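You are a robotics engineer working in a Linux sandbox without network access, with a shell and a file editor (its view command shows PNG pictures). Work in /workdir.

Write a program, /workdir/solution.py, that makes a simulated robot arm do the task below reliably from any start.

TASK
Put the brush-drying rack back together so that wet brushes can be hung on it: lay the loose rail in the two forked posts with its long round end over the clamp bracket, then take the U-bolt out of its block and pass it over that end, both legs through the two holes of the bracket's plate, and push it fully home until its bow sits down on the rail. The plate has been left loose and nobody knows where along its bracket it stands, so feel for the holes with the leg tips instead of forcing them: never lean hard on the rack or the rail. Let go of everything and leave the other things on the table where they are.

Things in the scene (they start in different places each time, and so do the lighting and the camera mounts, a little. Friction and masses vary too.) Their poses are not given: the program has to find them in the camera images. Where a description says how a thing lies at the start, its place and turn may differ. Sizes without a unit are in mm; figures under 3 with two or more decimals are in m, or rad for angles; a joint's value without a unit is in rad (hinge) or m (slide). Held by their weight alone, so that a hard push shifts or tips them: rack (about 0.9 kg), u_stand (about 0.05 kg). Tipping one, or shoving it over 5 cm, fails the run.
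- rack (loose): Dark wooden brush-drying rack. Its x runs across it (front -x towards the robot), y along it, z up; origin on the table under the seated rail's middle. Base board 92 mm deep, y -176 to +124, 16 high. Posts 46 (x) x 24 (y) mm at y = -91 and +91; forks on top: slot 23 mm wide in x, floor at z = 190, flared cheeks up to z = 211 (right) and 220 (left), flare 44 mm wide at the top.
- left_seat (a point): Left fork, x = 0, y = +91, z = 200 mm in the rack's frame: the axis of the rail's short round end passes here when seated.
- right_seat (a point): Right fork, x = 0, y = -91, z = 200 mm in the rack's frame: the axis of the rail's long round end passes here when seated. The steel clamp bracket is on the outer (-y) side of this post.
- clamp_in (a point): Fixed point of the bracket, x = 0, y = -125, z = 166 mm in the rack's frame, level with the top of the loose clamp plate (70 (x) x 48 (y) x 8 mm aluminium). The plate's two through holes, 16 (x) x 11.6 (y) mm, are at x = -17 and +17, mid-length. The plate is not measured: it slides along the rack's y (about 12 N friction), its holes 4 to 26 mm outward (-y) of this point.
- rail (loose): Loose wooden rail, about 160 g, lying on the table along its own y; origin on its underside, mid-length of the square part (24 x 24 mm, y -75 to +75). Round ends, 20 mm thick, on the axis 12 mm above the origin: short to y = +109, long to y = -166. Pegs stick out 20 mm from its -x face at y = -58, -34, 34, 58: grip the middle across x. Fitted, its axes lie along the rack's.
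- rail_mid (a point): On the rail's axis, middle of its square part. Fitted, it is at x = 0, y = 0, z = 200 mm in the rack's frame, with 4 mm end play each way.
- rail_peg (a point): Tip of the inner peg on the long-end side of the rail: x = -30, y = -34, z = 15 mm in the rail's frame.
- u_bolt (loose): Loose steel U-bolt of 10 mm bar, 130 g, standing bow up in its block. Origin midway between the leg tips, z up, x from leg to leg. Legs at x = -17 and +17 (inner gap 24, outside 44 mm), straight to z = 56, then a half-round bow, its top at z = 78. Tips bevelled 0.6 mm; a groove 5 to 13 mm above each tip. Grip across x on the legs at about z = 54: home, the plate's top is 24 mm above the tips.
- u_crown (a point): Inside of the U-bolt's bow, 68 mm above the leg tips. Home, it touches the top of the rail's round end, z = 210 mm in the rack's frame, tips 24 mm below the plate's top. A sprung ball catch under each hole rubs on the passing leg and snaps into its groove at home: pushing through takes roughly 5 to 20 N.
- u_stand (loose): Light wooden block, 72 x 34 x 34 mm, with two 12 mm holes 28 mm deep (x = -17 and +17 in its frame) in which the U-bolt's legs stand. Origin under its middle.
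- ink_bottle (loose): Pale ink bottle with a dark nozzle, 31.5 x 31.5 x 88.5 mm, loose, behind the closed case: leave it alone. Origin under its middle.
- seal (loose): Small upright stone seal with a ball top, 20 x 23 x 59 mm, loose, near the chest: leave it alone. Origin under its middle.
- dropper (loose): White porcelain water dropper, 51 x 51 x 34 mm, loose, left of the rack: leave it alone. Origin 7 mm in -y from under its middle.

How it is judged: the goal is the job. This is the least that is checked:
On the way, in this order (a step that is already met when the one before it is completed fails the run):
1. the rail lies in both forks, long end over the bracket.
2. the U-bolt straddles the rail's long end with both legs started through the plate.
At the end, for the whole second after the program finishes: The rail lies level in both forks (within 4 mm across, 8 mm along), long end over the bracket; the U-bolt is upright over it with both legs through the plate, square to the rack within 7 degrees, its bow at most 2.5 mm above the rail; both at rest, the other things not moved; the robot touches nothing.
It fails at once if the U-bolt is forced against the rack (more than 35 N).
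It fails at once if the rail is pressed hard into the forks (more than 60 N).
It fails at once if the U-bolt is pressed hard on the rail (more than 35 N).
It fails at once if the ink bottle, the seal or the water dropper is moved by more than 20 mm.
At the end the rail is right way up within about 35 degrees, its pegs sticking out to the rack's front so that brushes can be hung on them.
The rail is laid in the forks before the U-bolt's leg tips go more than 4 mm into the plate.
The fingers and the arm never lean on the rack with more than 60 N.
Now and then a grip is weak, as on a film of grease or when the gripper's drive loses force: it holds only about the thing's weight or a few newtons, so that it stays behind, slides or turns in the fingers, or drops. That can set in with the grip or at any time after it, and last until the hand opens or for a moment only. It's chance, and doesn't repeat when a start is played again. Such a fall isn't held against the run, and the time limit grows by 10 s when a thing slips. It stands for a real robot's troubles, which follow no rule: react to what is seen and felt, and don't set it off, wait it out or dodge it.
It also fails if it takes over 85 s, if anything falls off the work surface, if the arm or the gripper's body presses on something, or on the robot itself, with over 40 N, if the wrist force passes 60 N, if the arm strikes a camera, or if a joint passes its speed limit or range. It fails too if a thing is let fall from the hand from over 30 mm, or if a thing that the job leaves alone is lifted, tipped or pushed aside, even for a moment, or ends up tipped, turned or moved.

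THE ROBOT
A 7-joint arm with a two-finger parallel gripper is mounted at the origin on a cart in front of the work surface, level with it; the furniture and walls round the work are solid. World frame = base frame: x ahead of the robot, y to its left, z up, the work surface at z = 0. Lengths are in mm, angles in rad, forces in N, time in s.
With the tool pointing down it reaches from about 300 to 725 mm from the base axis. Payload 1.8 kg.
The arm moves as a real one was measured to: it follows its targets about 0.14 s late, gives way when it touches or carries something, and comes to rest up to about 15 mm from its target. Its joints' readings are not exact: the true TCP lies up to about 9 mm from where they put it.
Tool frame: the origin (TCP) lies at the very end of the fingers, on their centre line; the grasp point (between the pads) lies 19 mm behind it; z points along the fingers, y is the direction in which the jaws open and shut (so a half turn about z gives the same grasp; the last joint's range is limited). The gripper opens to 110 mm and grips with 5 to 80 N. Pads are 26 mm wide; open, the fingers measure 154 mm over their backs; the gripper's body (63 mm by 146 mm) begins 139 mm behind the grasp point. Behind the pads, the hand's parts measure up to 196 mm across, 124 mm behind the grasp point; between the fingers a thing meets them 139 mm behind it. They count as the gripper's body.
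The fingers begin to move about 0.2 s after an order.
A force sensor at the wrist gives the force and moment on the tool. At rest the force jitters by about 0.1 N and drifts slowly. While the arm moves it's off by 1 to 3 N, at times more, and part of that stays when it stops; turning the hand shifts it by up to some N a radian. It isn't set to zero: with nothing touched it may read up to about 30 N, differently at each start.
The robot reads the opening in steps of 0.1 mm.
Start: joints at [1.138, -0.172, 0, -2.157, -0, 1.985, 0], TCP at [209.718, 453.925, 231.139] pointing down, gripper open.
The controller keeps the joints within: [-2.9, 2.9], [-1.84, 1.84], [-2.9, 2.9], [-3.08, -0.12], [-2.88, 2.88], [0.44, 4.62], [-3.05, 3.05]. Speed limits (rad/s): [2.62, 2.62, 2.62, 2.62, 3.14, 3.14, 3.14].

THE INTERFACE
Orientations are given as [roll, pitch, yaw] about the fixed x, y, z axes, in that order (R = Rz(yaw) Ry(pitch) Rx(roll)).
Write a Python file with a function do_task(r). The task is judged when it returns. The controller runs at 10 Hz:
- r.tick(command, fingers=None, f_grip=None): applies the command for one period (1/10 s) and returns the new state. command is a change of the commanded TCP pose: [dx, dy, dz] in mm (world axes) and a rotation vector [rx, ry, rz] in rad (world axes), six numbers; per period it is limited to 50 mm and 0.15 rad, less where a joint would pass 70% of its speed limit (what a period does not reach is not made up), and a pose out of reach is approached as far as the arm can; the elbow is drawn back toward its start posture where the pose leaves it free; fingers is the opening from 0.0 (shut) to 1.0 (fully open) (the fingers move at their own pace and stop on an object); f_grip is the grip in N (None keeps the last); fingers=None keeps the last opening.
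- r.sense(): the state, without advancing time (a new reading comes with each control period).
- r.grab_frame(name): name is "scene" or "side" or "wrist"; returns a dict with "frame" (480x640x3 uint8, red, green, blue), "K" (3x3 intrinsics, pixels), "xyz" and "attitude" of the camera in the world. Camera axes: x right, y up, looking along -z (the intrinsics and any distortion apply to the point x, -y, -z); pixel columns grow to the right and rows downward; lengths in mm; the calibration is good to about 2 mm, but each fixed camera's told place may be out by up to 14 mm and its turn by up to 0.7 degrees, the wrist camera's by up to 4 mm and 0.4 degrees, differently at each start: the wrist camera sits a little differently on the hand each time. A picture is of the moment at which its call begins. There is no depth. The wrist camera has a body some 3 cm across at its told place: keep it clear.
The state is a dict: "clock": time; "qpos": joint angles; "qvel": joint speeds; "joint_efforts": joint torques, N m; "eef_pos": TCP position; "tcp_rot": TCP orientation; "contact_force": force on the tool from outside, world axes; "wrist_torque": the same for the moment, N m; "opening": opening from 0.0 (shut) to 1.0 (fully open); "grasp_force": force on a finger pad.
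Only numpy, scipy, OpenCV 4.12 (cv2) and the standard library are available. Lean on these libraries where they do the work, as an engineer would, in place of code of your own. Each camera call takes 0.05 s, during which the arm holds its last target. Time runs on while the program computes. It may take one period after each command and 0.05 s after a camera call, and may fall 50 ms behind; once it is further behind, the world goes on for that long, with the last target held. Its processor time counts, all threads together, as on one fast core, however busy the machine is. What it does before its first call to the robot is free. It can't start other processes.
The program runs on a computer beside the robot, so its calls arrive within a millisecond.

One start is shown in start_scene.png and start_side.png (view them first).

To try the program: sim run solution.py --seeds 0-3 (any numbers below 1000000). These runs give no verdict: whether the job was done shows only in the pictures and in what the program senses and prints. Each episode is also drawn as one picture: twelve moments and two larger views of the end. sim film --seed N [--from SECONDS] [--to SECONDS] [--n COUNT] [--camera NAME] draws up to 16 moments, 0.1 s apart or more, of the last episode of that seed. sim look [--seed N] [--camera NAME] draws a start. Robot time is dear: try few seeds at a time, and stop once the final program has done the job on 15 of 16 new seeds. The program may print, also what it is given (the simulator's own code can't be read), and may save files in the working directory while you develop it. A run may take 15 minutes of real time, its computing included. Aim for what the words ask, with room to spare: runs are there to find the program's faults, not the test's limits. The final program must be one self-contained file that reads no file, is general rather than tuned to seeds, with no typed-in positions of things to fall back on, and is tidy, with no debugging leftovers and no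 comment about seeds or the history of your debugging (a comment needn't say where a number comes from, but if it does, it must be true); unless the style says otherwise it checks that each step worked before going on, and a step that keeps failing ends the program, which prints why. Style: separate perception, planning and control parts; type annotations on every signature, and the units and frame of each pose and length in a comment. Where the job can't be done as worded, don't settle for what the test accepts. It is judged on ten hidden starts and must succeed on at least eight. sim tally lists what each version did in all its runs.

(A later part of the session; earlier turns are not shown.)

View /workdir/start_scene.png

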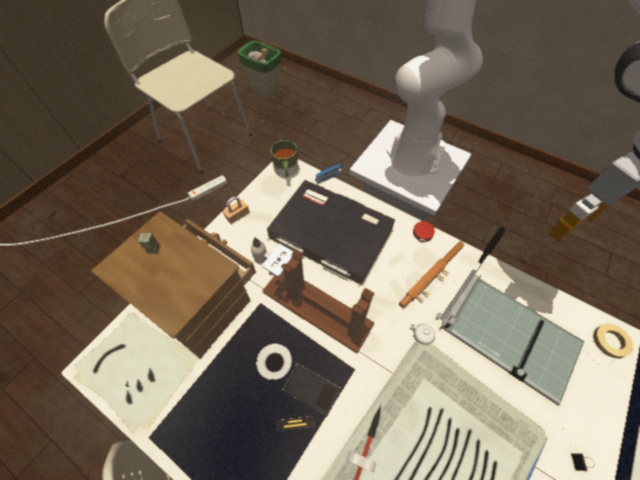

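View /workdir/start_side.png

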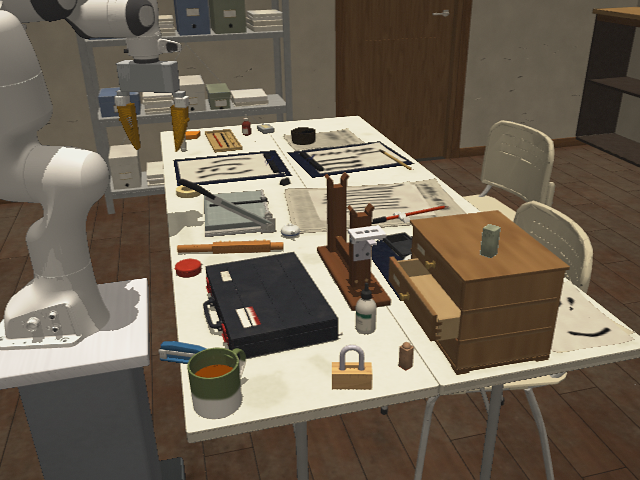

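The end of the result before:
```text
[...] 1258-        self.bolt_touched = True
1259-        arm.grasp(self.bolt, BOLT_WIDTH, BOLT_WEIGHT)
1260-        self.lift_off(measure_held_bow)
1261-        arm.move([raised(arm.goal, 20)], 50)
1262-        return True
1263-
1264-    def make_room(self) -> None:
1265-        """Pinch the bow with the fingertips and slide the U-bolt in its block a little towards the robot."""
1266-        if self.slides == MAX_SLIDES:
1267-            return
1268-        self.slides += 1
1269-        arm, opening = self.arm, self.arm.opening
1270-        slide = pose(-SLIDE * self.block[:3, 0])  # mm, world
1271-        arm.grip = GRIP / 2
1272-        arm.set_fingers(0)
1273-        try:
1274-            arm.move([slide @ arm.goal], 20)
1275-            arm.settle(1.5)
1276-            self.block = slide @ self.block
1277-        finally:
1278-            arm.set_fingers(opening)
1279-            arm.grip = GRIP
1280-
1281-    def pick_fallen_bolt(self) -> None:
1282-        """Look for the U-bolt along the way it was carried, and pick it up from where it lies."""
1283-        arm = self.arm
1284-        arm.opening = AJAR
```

```bash
cd /workdir && sim run solution.py --seeds 300-307 2>&1 | tail -60
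```

```text
seed 300: ran (47.46 s, 0.56 s of it while the program computed)
  peaks (forces smoothed over 0.04 s; joint_speed as a share of its limit): {'wrist_N': 4.32, 'joint_speed': 0.57}
  printed:
    Done: the rail lies in the forks, rolled -8 degrees, and the U-bolt is home with its tips 23.1 mm below the plate's top.
seed 301: ran (51.48 s, 0.68 s of it while the program computed)
  peaks (forces smoothed over 0.04 s; joint_speed as a share of its limit): {'wrist_N': 4.43, 'joint_speed': 0.59}
  printed:
    Try 1 at pushing the U-bolt home failed at 47.4 s: the U-bolt stands 6 mm short of home.
    Done: the rail lies in the forks, rolled 3 degrees, and the U-bolt is home with its tips 23.8 mm below the plate's top.
seed 302: ran (35.18 s, 0.38 s of it while the program computed)
  peaks (forces smoothed over 0.04 s; joint_speed as a share of its limit): {'wrist_N': 4.3, 'joint_speed': 0.57}
  printed:
    Try 1 at starting the U-bolt failed at 25.4 s: the U-bolt was not seen clearly (support 0.02).
    Try 2 at starting the U-bolt failed at 27.5 s: the U-bolt was not seen clearly (support 0.00).
    Try 3 at starting the U-bolt failed at 29.6 s: the U-bolt was not seen clearly (support 0.02).
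    Try 4 at starting the U-bolt failed at 31.7 s: the U-bolt was not seen clearly (support 0.00).
    Try 5 at starting the U-bolt failed at 33.8 s: the U-bolt was not seen clearly (support 0.01).
    Stopped: starting the U-bolt failed 5 times.
seed 303: ran (57.28 s, 0.62 s of it while the program computed)
  peaks (forces smoothed over 0.04 s; joint_speed as a share of its limit): {'wrist_N': 4.01, 'joint_speed': 0.59}
  printed:
    Try 1 at laying the rail failed at 14.4 s: the grip was weak.
    Done: the rail lies in the forks, rolled -2 degrees, and the U-bolt is home with its tips 24.2 mm below the plate's top.
seed 304: ran (46.72 s, 0.62 s of it while the program computed)
  peaks (forces smoothed over 0.04 s; joint_speed as a share of its limit): {'wrist_N': 4.62, 'joint_speed': 0.35}
  printed:
    Done: the rail lies in the forks, rolled -1 degrees, and the U-bolt is home with its tips 24.2 mm below the plate's top.
seed 305: ran (55.74 s, 0.59 s of it while the program computed)
  peaks (forces smoothed over 0.04 s; joint_speed as a share of its limit): {'wrist_N': 4.48, 'joint_speed': 0.37}
  printed:
    Try 1 at laying the rail failed at 15.1 s: the grip was weak.
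    Done: the rail lies in the forks, rolled -8 degrees, and the U-bolt is home with its tips 22.7 mm below the plate's top.
seed 306: ran (45.4 s, 0.6 s of it while the program computed)
  peaks (forces smoothed over 0.04 s; joint_speed as a share of its limit): {'wrist_N': 3.99, 'joint_speed': 0.33}
  printed:
    Done: the rail lies in the forks, rolled -6 degrees, and the U-bolt is home with its tips 24.0 mm below the plate's top.
seed 307: ran (58.03 s, 0.58 s of it while the program computed)
  peaks (forces smoothed over 0.04 s; joint_speed as a share of its limit): {'wrist_N': 6.56, 'joint_speed': 0.58}
  printed:
    Try 1 at laying the rail failed at 13.7 s: it slipped out of the fingers.
    Done: the rail lies in the forks, rolled -12 degrees, and the U-bolt is home with its tips 23.0 mm below the plate's top.
seed 300 drawn, picture: /workdir/pics/film_94_300.png
seed 301 drawn, picture: /workdir/pics/film_94_301.png
seed 302 drawn, picture: /workdir/pics/film_94_302.png
seed 303 drawn, picture: /workdir/pics/film_94_303.png
seed 304 drawn, picture: /workdir/pics/film_94_304.png
seed 305 drawn, picture: /workdir/pics/film_94_305.png
seed 306 drawn, picture: /workdir/pics/film_94_306.png
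seed 307 drawn, picture: /workdir/pics/film_94_307.png
8 run
```

View /workdir/pics/film_94_302.png

View /workdir/pics/film_94_301.png

```bash
cd /workdir && cat src/b_perc.py; sed -n '/^def spot_block/,/^def measure_rack/p;/^def measure_bolt_in_plate/,/^def measure_held(/p;/^def bolt_fault/,/^$/p;/^def measure_plate/,/^$/p' solution.py
```

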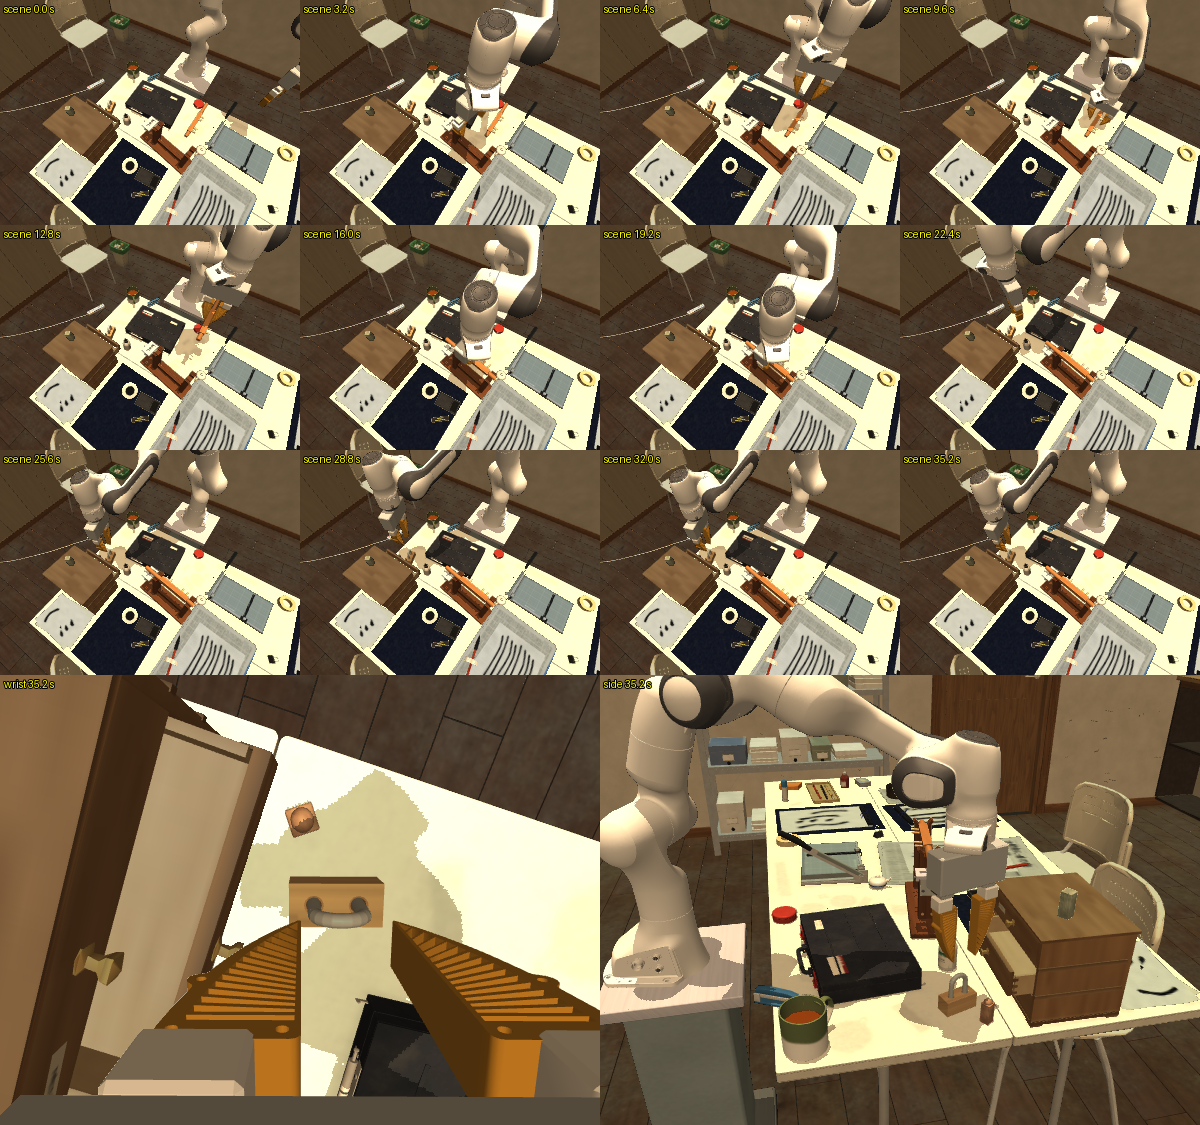

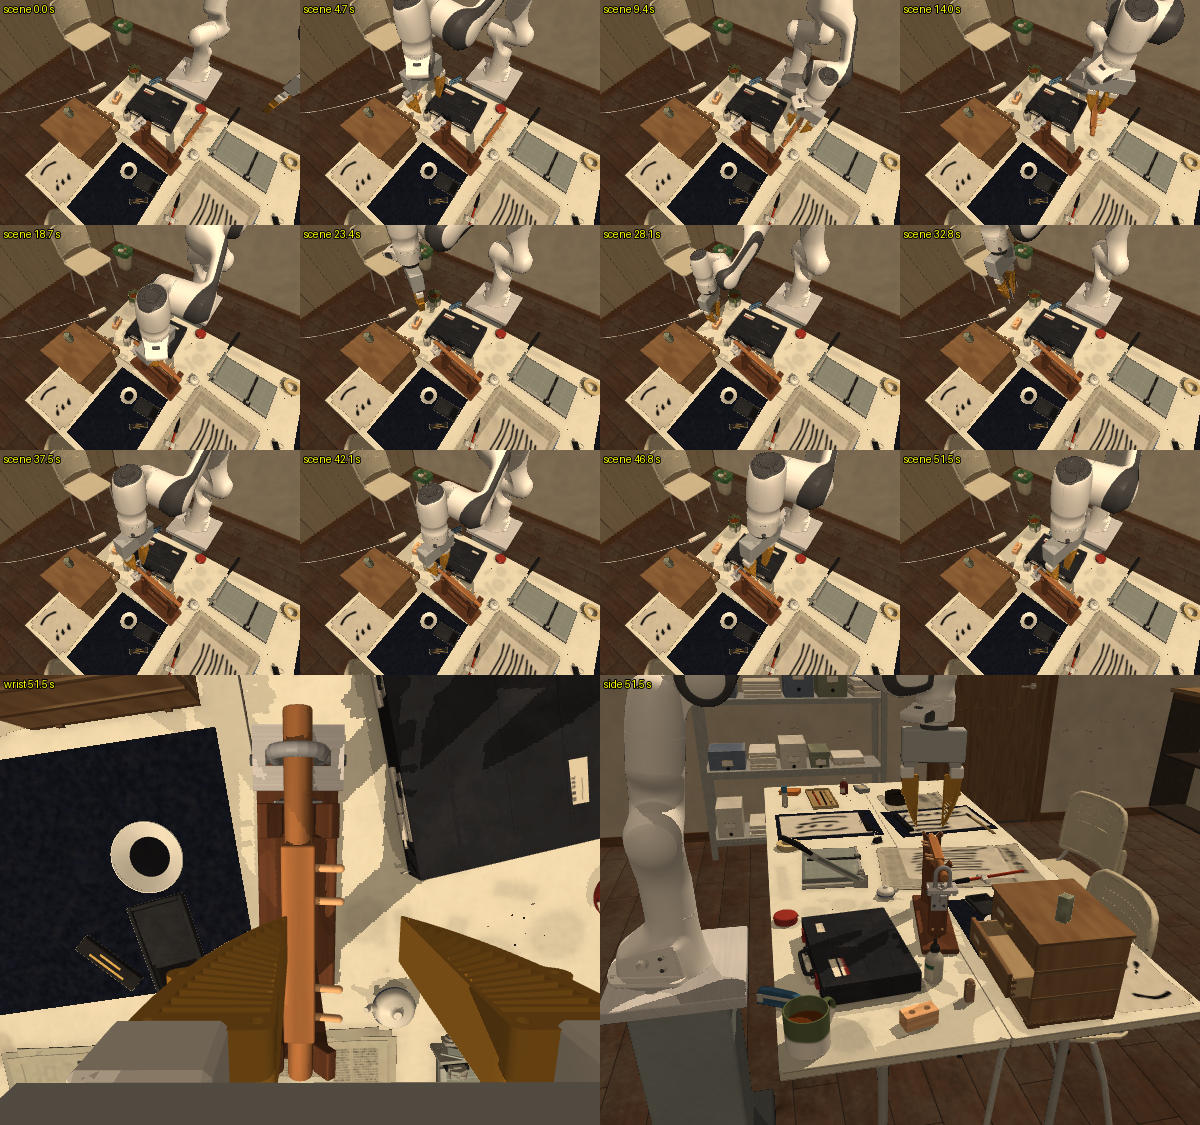

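```text
# ======================================================================================
# Perception
# ======================================================================================

@dataclass
class View:
    """One picture and the camera that took it."""
    image: Array  # white-balanced RGB, float
    intrinsics: Array  # 3x3, pixels
    camera: Array  # pose in the world (mm): x right, y down, z along the line of sight
    tool: Array  # pose of the TCP in the world (mm) when the picture was taken
    hand: Shape  # the hand, which hides what is behind it: mm, world

    def project(self, points: Array) -> Array:
        """Pixels of world points (mm)."""
        rays = (points - self.camera[:3, 3]) @ self.camera[:3, :3] @ self.intrinsics.T
        return rays[..., :2] / np.maximum(rays[..., 2:], 5.0)

    def mask(self, shape: Shape) -> Array:
        """Image that is 1 where a shape (mm, world) appears."""
        result = np.zeros(self.image.shape[:2], np.uint8)
        for part in shape:
            corners = np.round(self.project(part) * 16).astype(np.int32)
            cv2.fillConvexPoly(result, cv2.convexHull(corners), 1, shift=4)
        return result


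@dataclass
class Fit:
    """Where a thing was found."""
    pose: Array  # mm, world
    support: float  # share of its visible outline that lies on edges in the pictures


Colour = Callable[[Array], Array]  # RGB values -> how much they look like a material, 0 to 1


def ramp(value: Array, zero: float, one: float) -> Array:
    """Soft threshold: 0 at `zero`, 1 at `one`."""
    return np.clip((value - zero) / (one - zero), 0, 1)


def wood(rgb: Array) -> Array:
    """Brown or orange, whether lit or shaded."""
    red, green, blue = rgb[..., 0], rgb[..., 1], rgb[..., 2]
    hue = (green - blue) / np.maximum(red - blue, 1)
    return ramp((red - blue) / (red + 10), 0.12, 0.42) * ramp(hue, 0.08, 0.2) * ramp(hue, 1.0, 0.85)


def light_wood(rgb: Array) -> Array:
    """The wood of the rail and the block, as against that of the rack and the floor."""
    return wood(rgb) * ramp(rgb[..., 0], 60, 160)


def rail_wood(rgb: Array) -> Array:
    """Wood, the more so the brighter: tells the rail from the rack behind it, also in the shade."""
    return wood(rgb) * ramp(np.log(rgb[..., 0] + 1), np.log(25), np.log(170))


def steel(rgb: Array) -> Array:
    """The U-bolt: colourless, and neither black nor white."""
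    tint = np.abs(rgb[..., 0] - rgb[..., 2] + 0.06 * rgb[..., 1]) / (rgb[..., 1] + 10)
    return ramp(tint, 0.3, 0.04) * ramp(rgb[..., 1], 25, 55) * ramp(rgb[..., 1], 250, 170)


def aluminium(rgb: Array) -> Array:
    """The plate: colourless and bright."""
    return ramp((rgb[..., 0] - rgb[..., 2]) / (rgb[..., 0] + 10), 0.3, 0.0) * ramp(rgb[..., 2], 40, 150)


def white_balanced(frame: Array) -> Array:
    """The picture scaled so that the table, its largest bright area, is colourless."""
    pixels = frame[::8, ::8].reshape(-1, 3).astype(np.float32)
    white = np.median(pixels[pixels[:, 1] >= np.percentile(pixels[:, 1], 85)], axis=0)
    return cv2.transform(frame.astype(np.float32), np.diag(white.max() / white))


def sample(image: Array, pixels: Array) -> Array:
    """Image values at a two-dimensional grid of pixels."""
    return cv2.remap(image, pixels.astype(np.float32), None, cv2.INTER_LINEAR, borderMode=cv2.BORDER_REPLICATE)


def outline(view: View, shape: Shape, hidden: Array, spacing: float = 3.0) -> tuple[Array, Array]:
    """Points (mm, world) on the visible outline of a shape (mm, world), and outward image normals."""
    starts, ends = [], []
    for part in shape:
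        hull = cv2.convexHull(view.project(part).astype(np.float32), returnPoints=False)[:, 0]
        starts.append(part[hull])
        ends.append(part[np.roll(hull, -1)])
    start, end = np.vstack(starts), np.vstack(ends)
    along = view.project(end) - view.project(start)
    length = np.linalg.norm(along, axis=1) + 1e-9
    reach = np.cumsum(length)
    marks = np.arange(spacing / 2, reach[-1], spacing)
    edge = np.searchsorted(reach, marks)
    points = end[edge] + ((reach[edge] - marks) / length[edge])[:, None] * (start - end)[edge]
    normals = (along[:, ::-1] * (1, -1) / length[:, None])[edge]
    beside = np.round(view.project(points) + 2 * normals).astype(int)
    keep = np.all((beside > 4) & (beside < np.array(hidden.shape[::-1]) - 5), axis=1)
    keep[keep] = (view.mask(shape) | hidden)[beside[keep, 1], beside[keep, 0]] == 0
    return points[keep], normals[keep]


def find_edges(view: View, pixels: Array, normals: Array, colour: Colour, reach: float) -> tuple[Array, Array]:
    """Distance (pixels) along each normal to where a material ends, and the trust in it, 0 to 1."""
    steps = np.arange(-reach - 2.5, reach + 2.6, 0.5)
    profile = sample(view.image, pixels[:, None] + steps[:, None] * normals[:, None])
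    slope = np.linalg.norm(profile[:, 2:] - profile[:, :-2], axis=2)
    before, middle, after = slope[:, 3:-5], slope[:, 4:-4], slope[:, 5:-3]
    likeness = colour(profile)
    inside, outside = likeness[:, 1:-9], likeness[:, 9:-1]
    trust = ((middle >= before) & (middle > after)) * ramp(middle, 3, 8) * middle / (middle + 12)
    trust *= (0.05 + 0.95 * inside) * (0.2 + 0.8 * ramp(inside - outside, 0, 0.4))
    best = np.arange(len(pixels)), np.argmax(trust * np.exp(-0.7 * (steps[5:-5] / reach) ** 2), axis=1)
    curvature = np.minimum(before[best] - 2 * middle[best] + after[best], -1e-3)
    fraction = np.clip(0.25 * (before[best] - after[best]) / curvature, -0.25, 0.25)
    return steps[5:-5][best[1]] + fraction, ramp(trust[best], 0.02, 0.3)


def fit_outline(views: Sequence[View], shape: Shape, colour: Colour, guess: Array, doubt: Vector,
                cover: Sequence[Array] = (), reaches: Vector = (8, 5, 3, 2, 2)) -> Fit:
    """Refine a pose (mm, world) until the shape's outline lies on the edges in the pictures.

    `doubt` is the spread of the guess along (mm) and about (rad) its own axes; `cover` is whatever
    else hides the thing (mm, world); `reaches` is how far each round looks for an edge (pixels).
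    """
    hidden = [view.mask([*view.hand, *cover]) for view in views]
    nudges = np.array([0.1] * 3 + [1e-3] * 3)
    prior = np.diag(1 / np.square(doubt))
    change, current, support = np.zeros(6), guess, 0.0
    for reach in reaches:
        normal, gradient, on_edge = prior.copy(), -prior @ change, []
        moves = [guess @ displaced(np.eye(4), change + nudge) @ np.linalg.inv(current) for nudge in np.diag(nudges)]
        for view, mask in zip(views, hidden):
            points, normals = outline(view, placed(shape, current), mask)
            if len(points) == 0:
                continue
            pixels = view.project(points)
            gaps, trust = find_edges(view, pixels, normals, colour, reach)
            jacobian = np.column_stack([np.sum((view.project(transform(move, points)) - pixels) * normals, axis=1)
                                        for move in moves]) / nudges
            weights = trust / (1 + (gaps / (0.4 * reach)) ** 2) ** 2
            normal += jacobian.T * weights @ jacobian
            gradient += jacobian.T @ (weights * gaps)
            on_edge.extend((trust > 0.1) & (np.abs(gaps) < 1.3))
        change += np.linalg.solve(normal, gradient)
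        current = guess @ displaced(np.eye(4), change)
        support = float(np.mean(on_edge)) if len(on_edge) > 10 else 0.0
    return Fit(current, support)


def snap(view: View, shape: Shape, likeness: Array, guesses: Sequence[Array], reach: float,
         cover: Sequence[Array] = ()) -> list[Fit]:
    """Slide each guessed pose (mm, world) level by up to `reach` mm to where its outline best
    separates the material (`likeness` image) from its surroundings. Best first; `cover` moves
    with the thing (mm, its own frame)."""
    steps = np.linspace(-reach, reach, 2 * int(reach / 2.5) + 1)
    shifts = np.array([(x, y, 0.0) for x in steps for y in steps])
    fits = []
    for guess in guesses:
        points, normals = outline(view, placed(shape, guess), view.mask(view.hand + placed(cover, guess)), 4.0)
        if len(points) < 10:
            continue
        pixels = view.project(points + shifts[:, None])
        score = np.mean(sample(likeness, pixels - 1.5 * normals) - sample(likeness, pixels + 2.5 * normals), axis=1)
        fits.append(Fit(pose(shifts[np.argmax(score)]) @ guess, float(score.max())))
    if not fits:
        raise StepFailed("a thing is out of the camera's sight")
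    return sorted(fits, key=lambda fit: -fit.support)


MAP_CELL = 4.0  # mm, side of a cell of the overhead map
MAP_X, MAP_Y = np.meshgrid(np.arange(140, 860, MAP_CELL), np.arange(-620, 620, MAP_CELL))  # mm, world: the arm's reach


def overhead(view: View, likeness: Array, height: float) -> Array:
    """A likeness image redrawn as a map of the level plane at `height` (mm, world)."""
    return sample(likeness, view.project(np.dstack([MAP_X, MAP_Y, np.full_like(MAP_X, height)])))


def find_footprints(chart: Array, shape: Shape, height: float, yaws: Vector, count: int,
                    margin: float = 16.0) -> list[Array]:
    """Poses (mm, world, at `height`) where the map best shows the footprint of a shape (mm, its own
    frame), turned by one of `yaws` (rad), with `margin` mm free around it."""
    extent = np.linalg.norm(np.vstack(shape)[:, :2], axis=1).max()
    half = int((extent + margin) / MAP_CELL) + 2
    widening = cv2.getStructuringElement(cv2.MORPH_ELLIPSE, (2 * int(margin / MAP_CELL) + 1,) * 2)
    scores = []
    for yaw in yaws:
        fine = np.zeros((4 * (2 * half + 1),) * 2, np.float32)
        for part in placed(shape, pose(rpy=(0, 0, yaw))):
            cv2.fillConvexPoly(fine, cv2.convexHull((4 * (part[:, :2] / MAP_CELL + half) + 2).astype(np.int32)), 1)
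        body = cv2.resize(fine, None, fx=0.25, fy=0.25, interpolation=cv2.INTER_AREA)
        rim = cv2.dilate(body, widening) - body
        scores.append(cv2.filter2D(chart, -1, body / body.sum() - 1.3 * rim / rim.sum()))
    score, turn = np.max(scores, axis=0), np.argmax(scores, axis=0)
    found = []
    for _ in range(count):
        cell = np.unravel_index(np.argmax(score), score.shape)
        found.append(pose((MAP_X[cell], MAP_Y[cell], height), (0, 0, yaws[turn[cell]])))
        score[np.hypot(MAP_X - MAP_X[cell], MAP_Y - MAP_Y[cell]) < extent] = -np.inf
    return found


def find_bars(chart: Array, size: Vector, height: float, count: int, turns: int = 30) -> list[Array]:
    """Poses (mm, world, at `height`) of the map's most distinct free-standing bars of `size` (x, y in mm),
    with their -x side towards the robot."""
    bar = box((-size[0] / 2, size[0] / 2), (-size[1] / 2, size[1] / 2), (0,))
    return find_footprints(chart, [bar], height, np.linspace(-np.pi / 2, np.pi / 2, turns, endpoint=False), count)


def turned(guesses: Sequence[Array], yaws: Vector) -> list[Array]:
    """Each pose (mm, world) turned about the vertical through its origin by each angle (rad)."""
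    return [displaced(guess, np.array([0, 0, 0, 0, 0, yaw])) for guess in guesses for yaw in yaws]


def required(fit: Fit, least: float, name: str) -> Array:
    """The fitted pose (mm, world), if the pictures support it well enough."""
    if fit.support < least:
        raise StepFailed(f"the {name} was not seen clearly (support {fit.support:.2f})")
    return fit.pose


def spot_rack(scene: View) -> Array:
    """Rough pose of the rack (mm, world) from the overhead camera."""
    likeness = wood(scene.image)
    boards = find_bars(overhead(scene, likeness, 16), (96, 300), 0, 3)
    guesses = [board @ pose((0, 26, 0)) for board in turned(boards, (-0.1, -0.05, 0, 0.05, 0.1))]
    return required(snap(scene, RACK, likeness, guesses, 25, BRACKET)[0], 0.2, "rack")


def spot_rail(scene: View) -> Array:
    """Rough pose of the loose rail (mm, world) from the overhead camera."""
    likeness = light_wood(scene.image)
    bars = find_bars(overhead(scene, likeness, 12), (28, 275), 12, 3)
    yaws = [flip + turn for flip in (0, np.pi) for turn in (-0.04, 0, 0.04)]
    guesses = [bar @ pose((0, RAIL_CENTRE, 0)) for bar in turned(bars, yaws)]
    return required(snap(scene, RAIL, likeness, guesses, 15)[0], 0.2, "rail")


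def spot_block(fixed: Sequence[View]) -> Array:
    """Rough pose of the U-bolt's block (mm, world): a block-sized patch that both fixed cameras see."""
    likenesses = [light_wood(view.image) for view in fixed]
    charts = [cv2.dilate(overhead(view, likeness, 22), np.ones((3, 3))) for view, likeness in zip(fixed, likenesses)]
    fits = []
    for patch in find_bars(np.sqrt(charts[0] * charts[1]), (80, 56), 0, 4, turns=6):
        guesses = turned([patch], np.linspace(0, np.pi, 12, endpoint=False))
        seen = [snap(view, BLOCK, likeness, guesses, 22)[0] for view, likeness in zip(fixed, likenesses)]
        clearest = max(seen, key=lambda fit: fit.support)
        fits.append(Fit(clearest.pose, float(np.mean([fit.support for fit in seen]))))
    return required(max(fits, key=lambda fit: fit.support), 0.2, "U-bolt's block")


def spot_block(fixed: Sequence[View]) -> Array:
    """Rough pose of the U-bolt's block (mm, world): a block-sized patch that both fixed cameras see."""
    likenesses = [light_wood(view.image) for view in fixed]
    charts = [cv2.dilate(overhead(view, likeness, 22), np.ones((3, 3))) for view, likeness in zip(fixed, likenesses)]
    fits = []
    for patch in find_bars(np.sqrt(charts[0] * charts[1]), (80, 56), 0, 4, turns=6):
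        guesses = turned([patch], np.linspace(0, np.pi, 12, endpoint=False))
        seen = [snap(view, BLOCK, likeness, guesses, 22)[0] for view, likeness in zip(fixed, likenesses)]
        clearest = max(seen, key=lambda fit: fit.support)
        fits.append(Fit(clearest.pose, float(np.mean([fit.support for fit in seen]))))
    return required(max(fits, key=lambda fit: fit.support), 0.2, "U-bolt's block")


def best(fits: Iterable[Fit]) -> Fit:
    """The fit that the pictures support most."""
    return max(fits, key=lambda fit: fit.support)


def measure_rack(views: Sequence[View], rough: Array) -> Array:
def measure_plate(views: Sequence[View], guess: Array, travel: float, cover: Sequence[Array] = ()) -> Fit:
    """Pose of the plate (mm, world), looked for up to `travel` mm either way along its bracket."""
    starts = [guess @ pose((0, y, 0)) for y in np.linspace(-travel, travel, 2 * int(travel / 3) + 1)]
    doubt = (2, 3, 3, 0.001, 0.001, 0.003)
    return best(fit_outline(views, PLATE, aluminium, start, doubt, cover, (8, 5, 3, 2)) for start in starts)

def measure_bolt_in_plate(views: Sequence[View], plate: Array) -> Fit:
    """Pose of the U-bolt (mm, world) standing in the plate (mm, world), from two wrist views of its bow."""
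    bow = placed(bolt_above(50), pose((0, 0, -20)))  # mm, origin where the holes hold the legs
    loose = product((-4, 0, 4), (15,), (-0.35, -0.17, 0, 0.17, 0.35))
    starts = [plate @ pose((x, 0, 0), (lean, 0, 0)) @ pose((0, 0, 20 - depth))
              for x, depth, lean in ((0, HOME_DEPTH, 0), *loose)]
    fit = best(fit_outline(views, bow, steel, start, (2, 1, 6, 0.08, 0.005, 0.03)) for start in starts)
    return Fit(fit.pose @ pose((0, 0, -20)), fit.support)


def bolt_fault(bolt: Array, plate: Array) -> Optional[str]:
def bolt_fault(bolt: Array, plate: Array) -> Optional[str]:
    """What is wrong with how the U-bolt stands in the plate (both mm, world), if anything."""
    """What is wrong with how the U-bolt stands in the plate (both mm, world), if anything."""
    in_plate = np.linalg.inv(plate) @ bolt
    in_plate = np.linalg.inv(plate) @ bolt
    if HOME_DEPTH + in_plate[2, 3] > 2.5:
    if HOME_DEPTH + in_plate[2, 3] > 2.5:
        return f"the U-bolt stands {HOME_DEPTH + in_plate[2, 3]:.0f} mm short of home"
        return f"the U-bolt stands {HOME_DEPTH + in_plate[2, 3]:.0f} mm short of home"
    if in_plate[2, 2] < np.cos(0.08):
    if in_plate[2, 2] < np.cos(0.08):
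        return "the U-bolt is not upright"
        return "the U-bolt is not upright"
    return None
    return None



def measure_held(view: View, shape: Shape, colour: Colour, held: Array, doubt: Vector,
```

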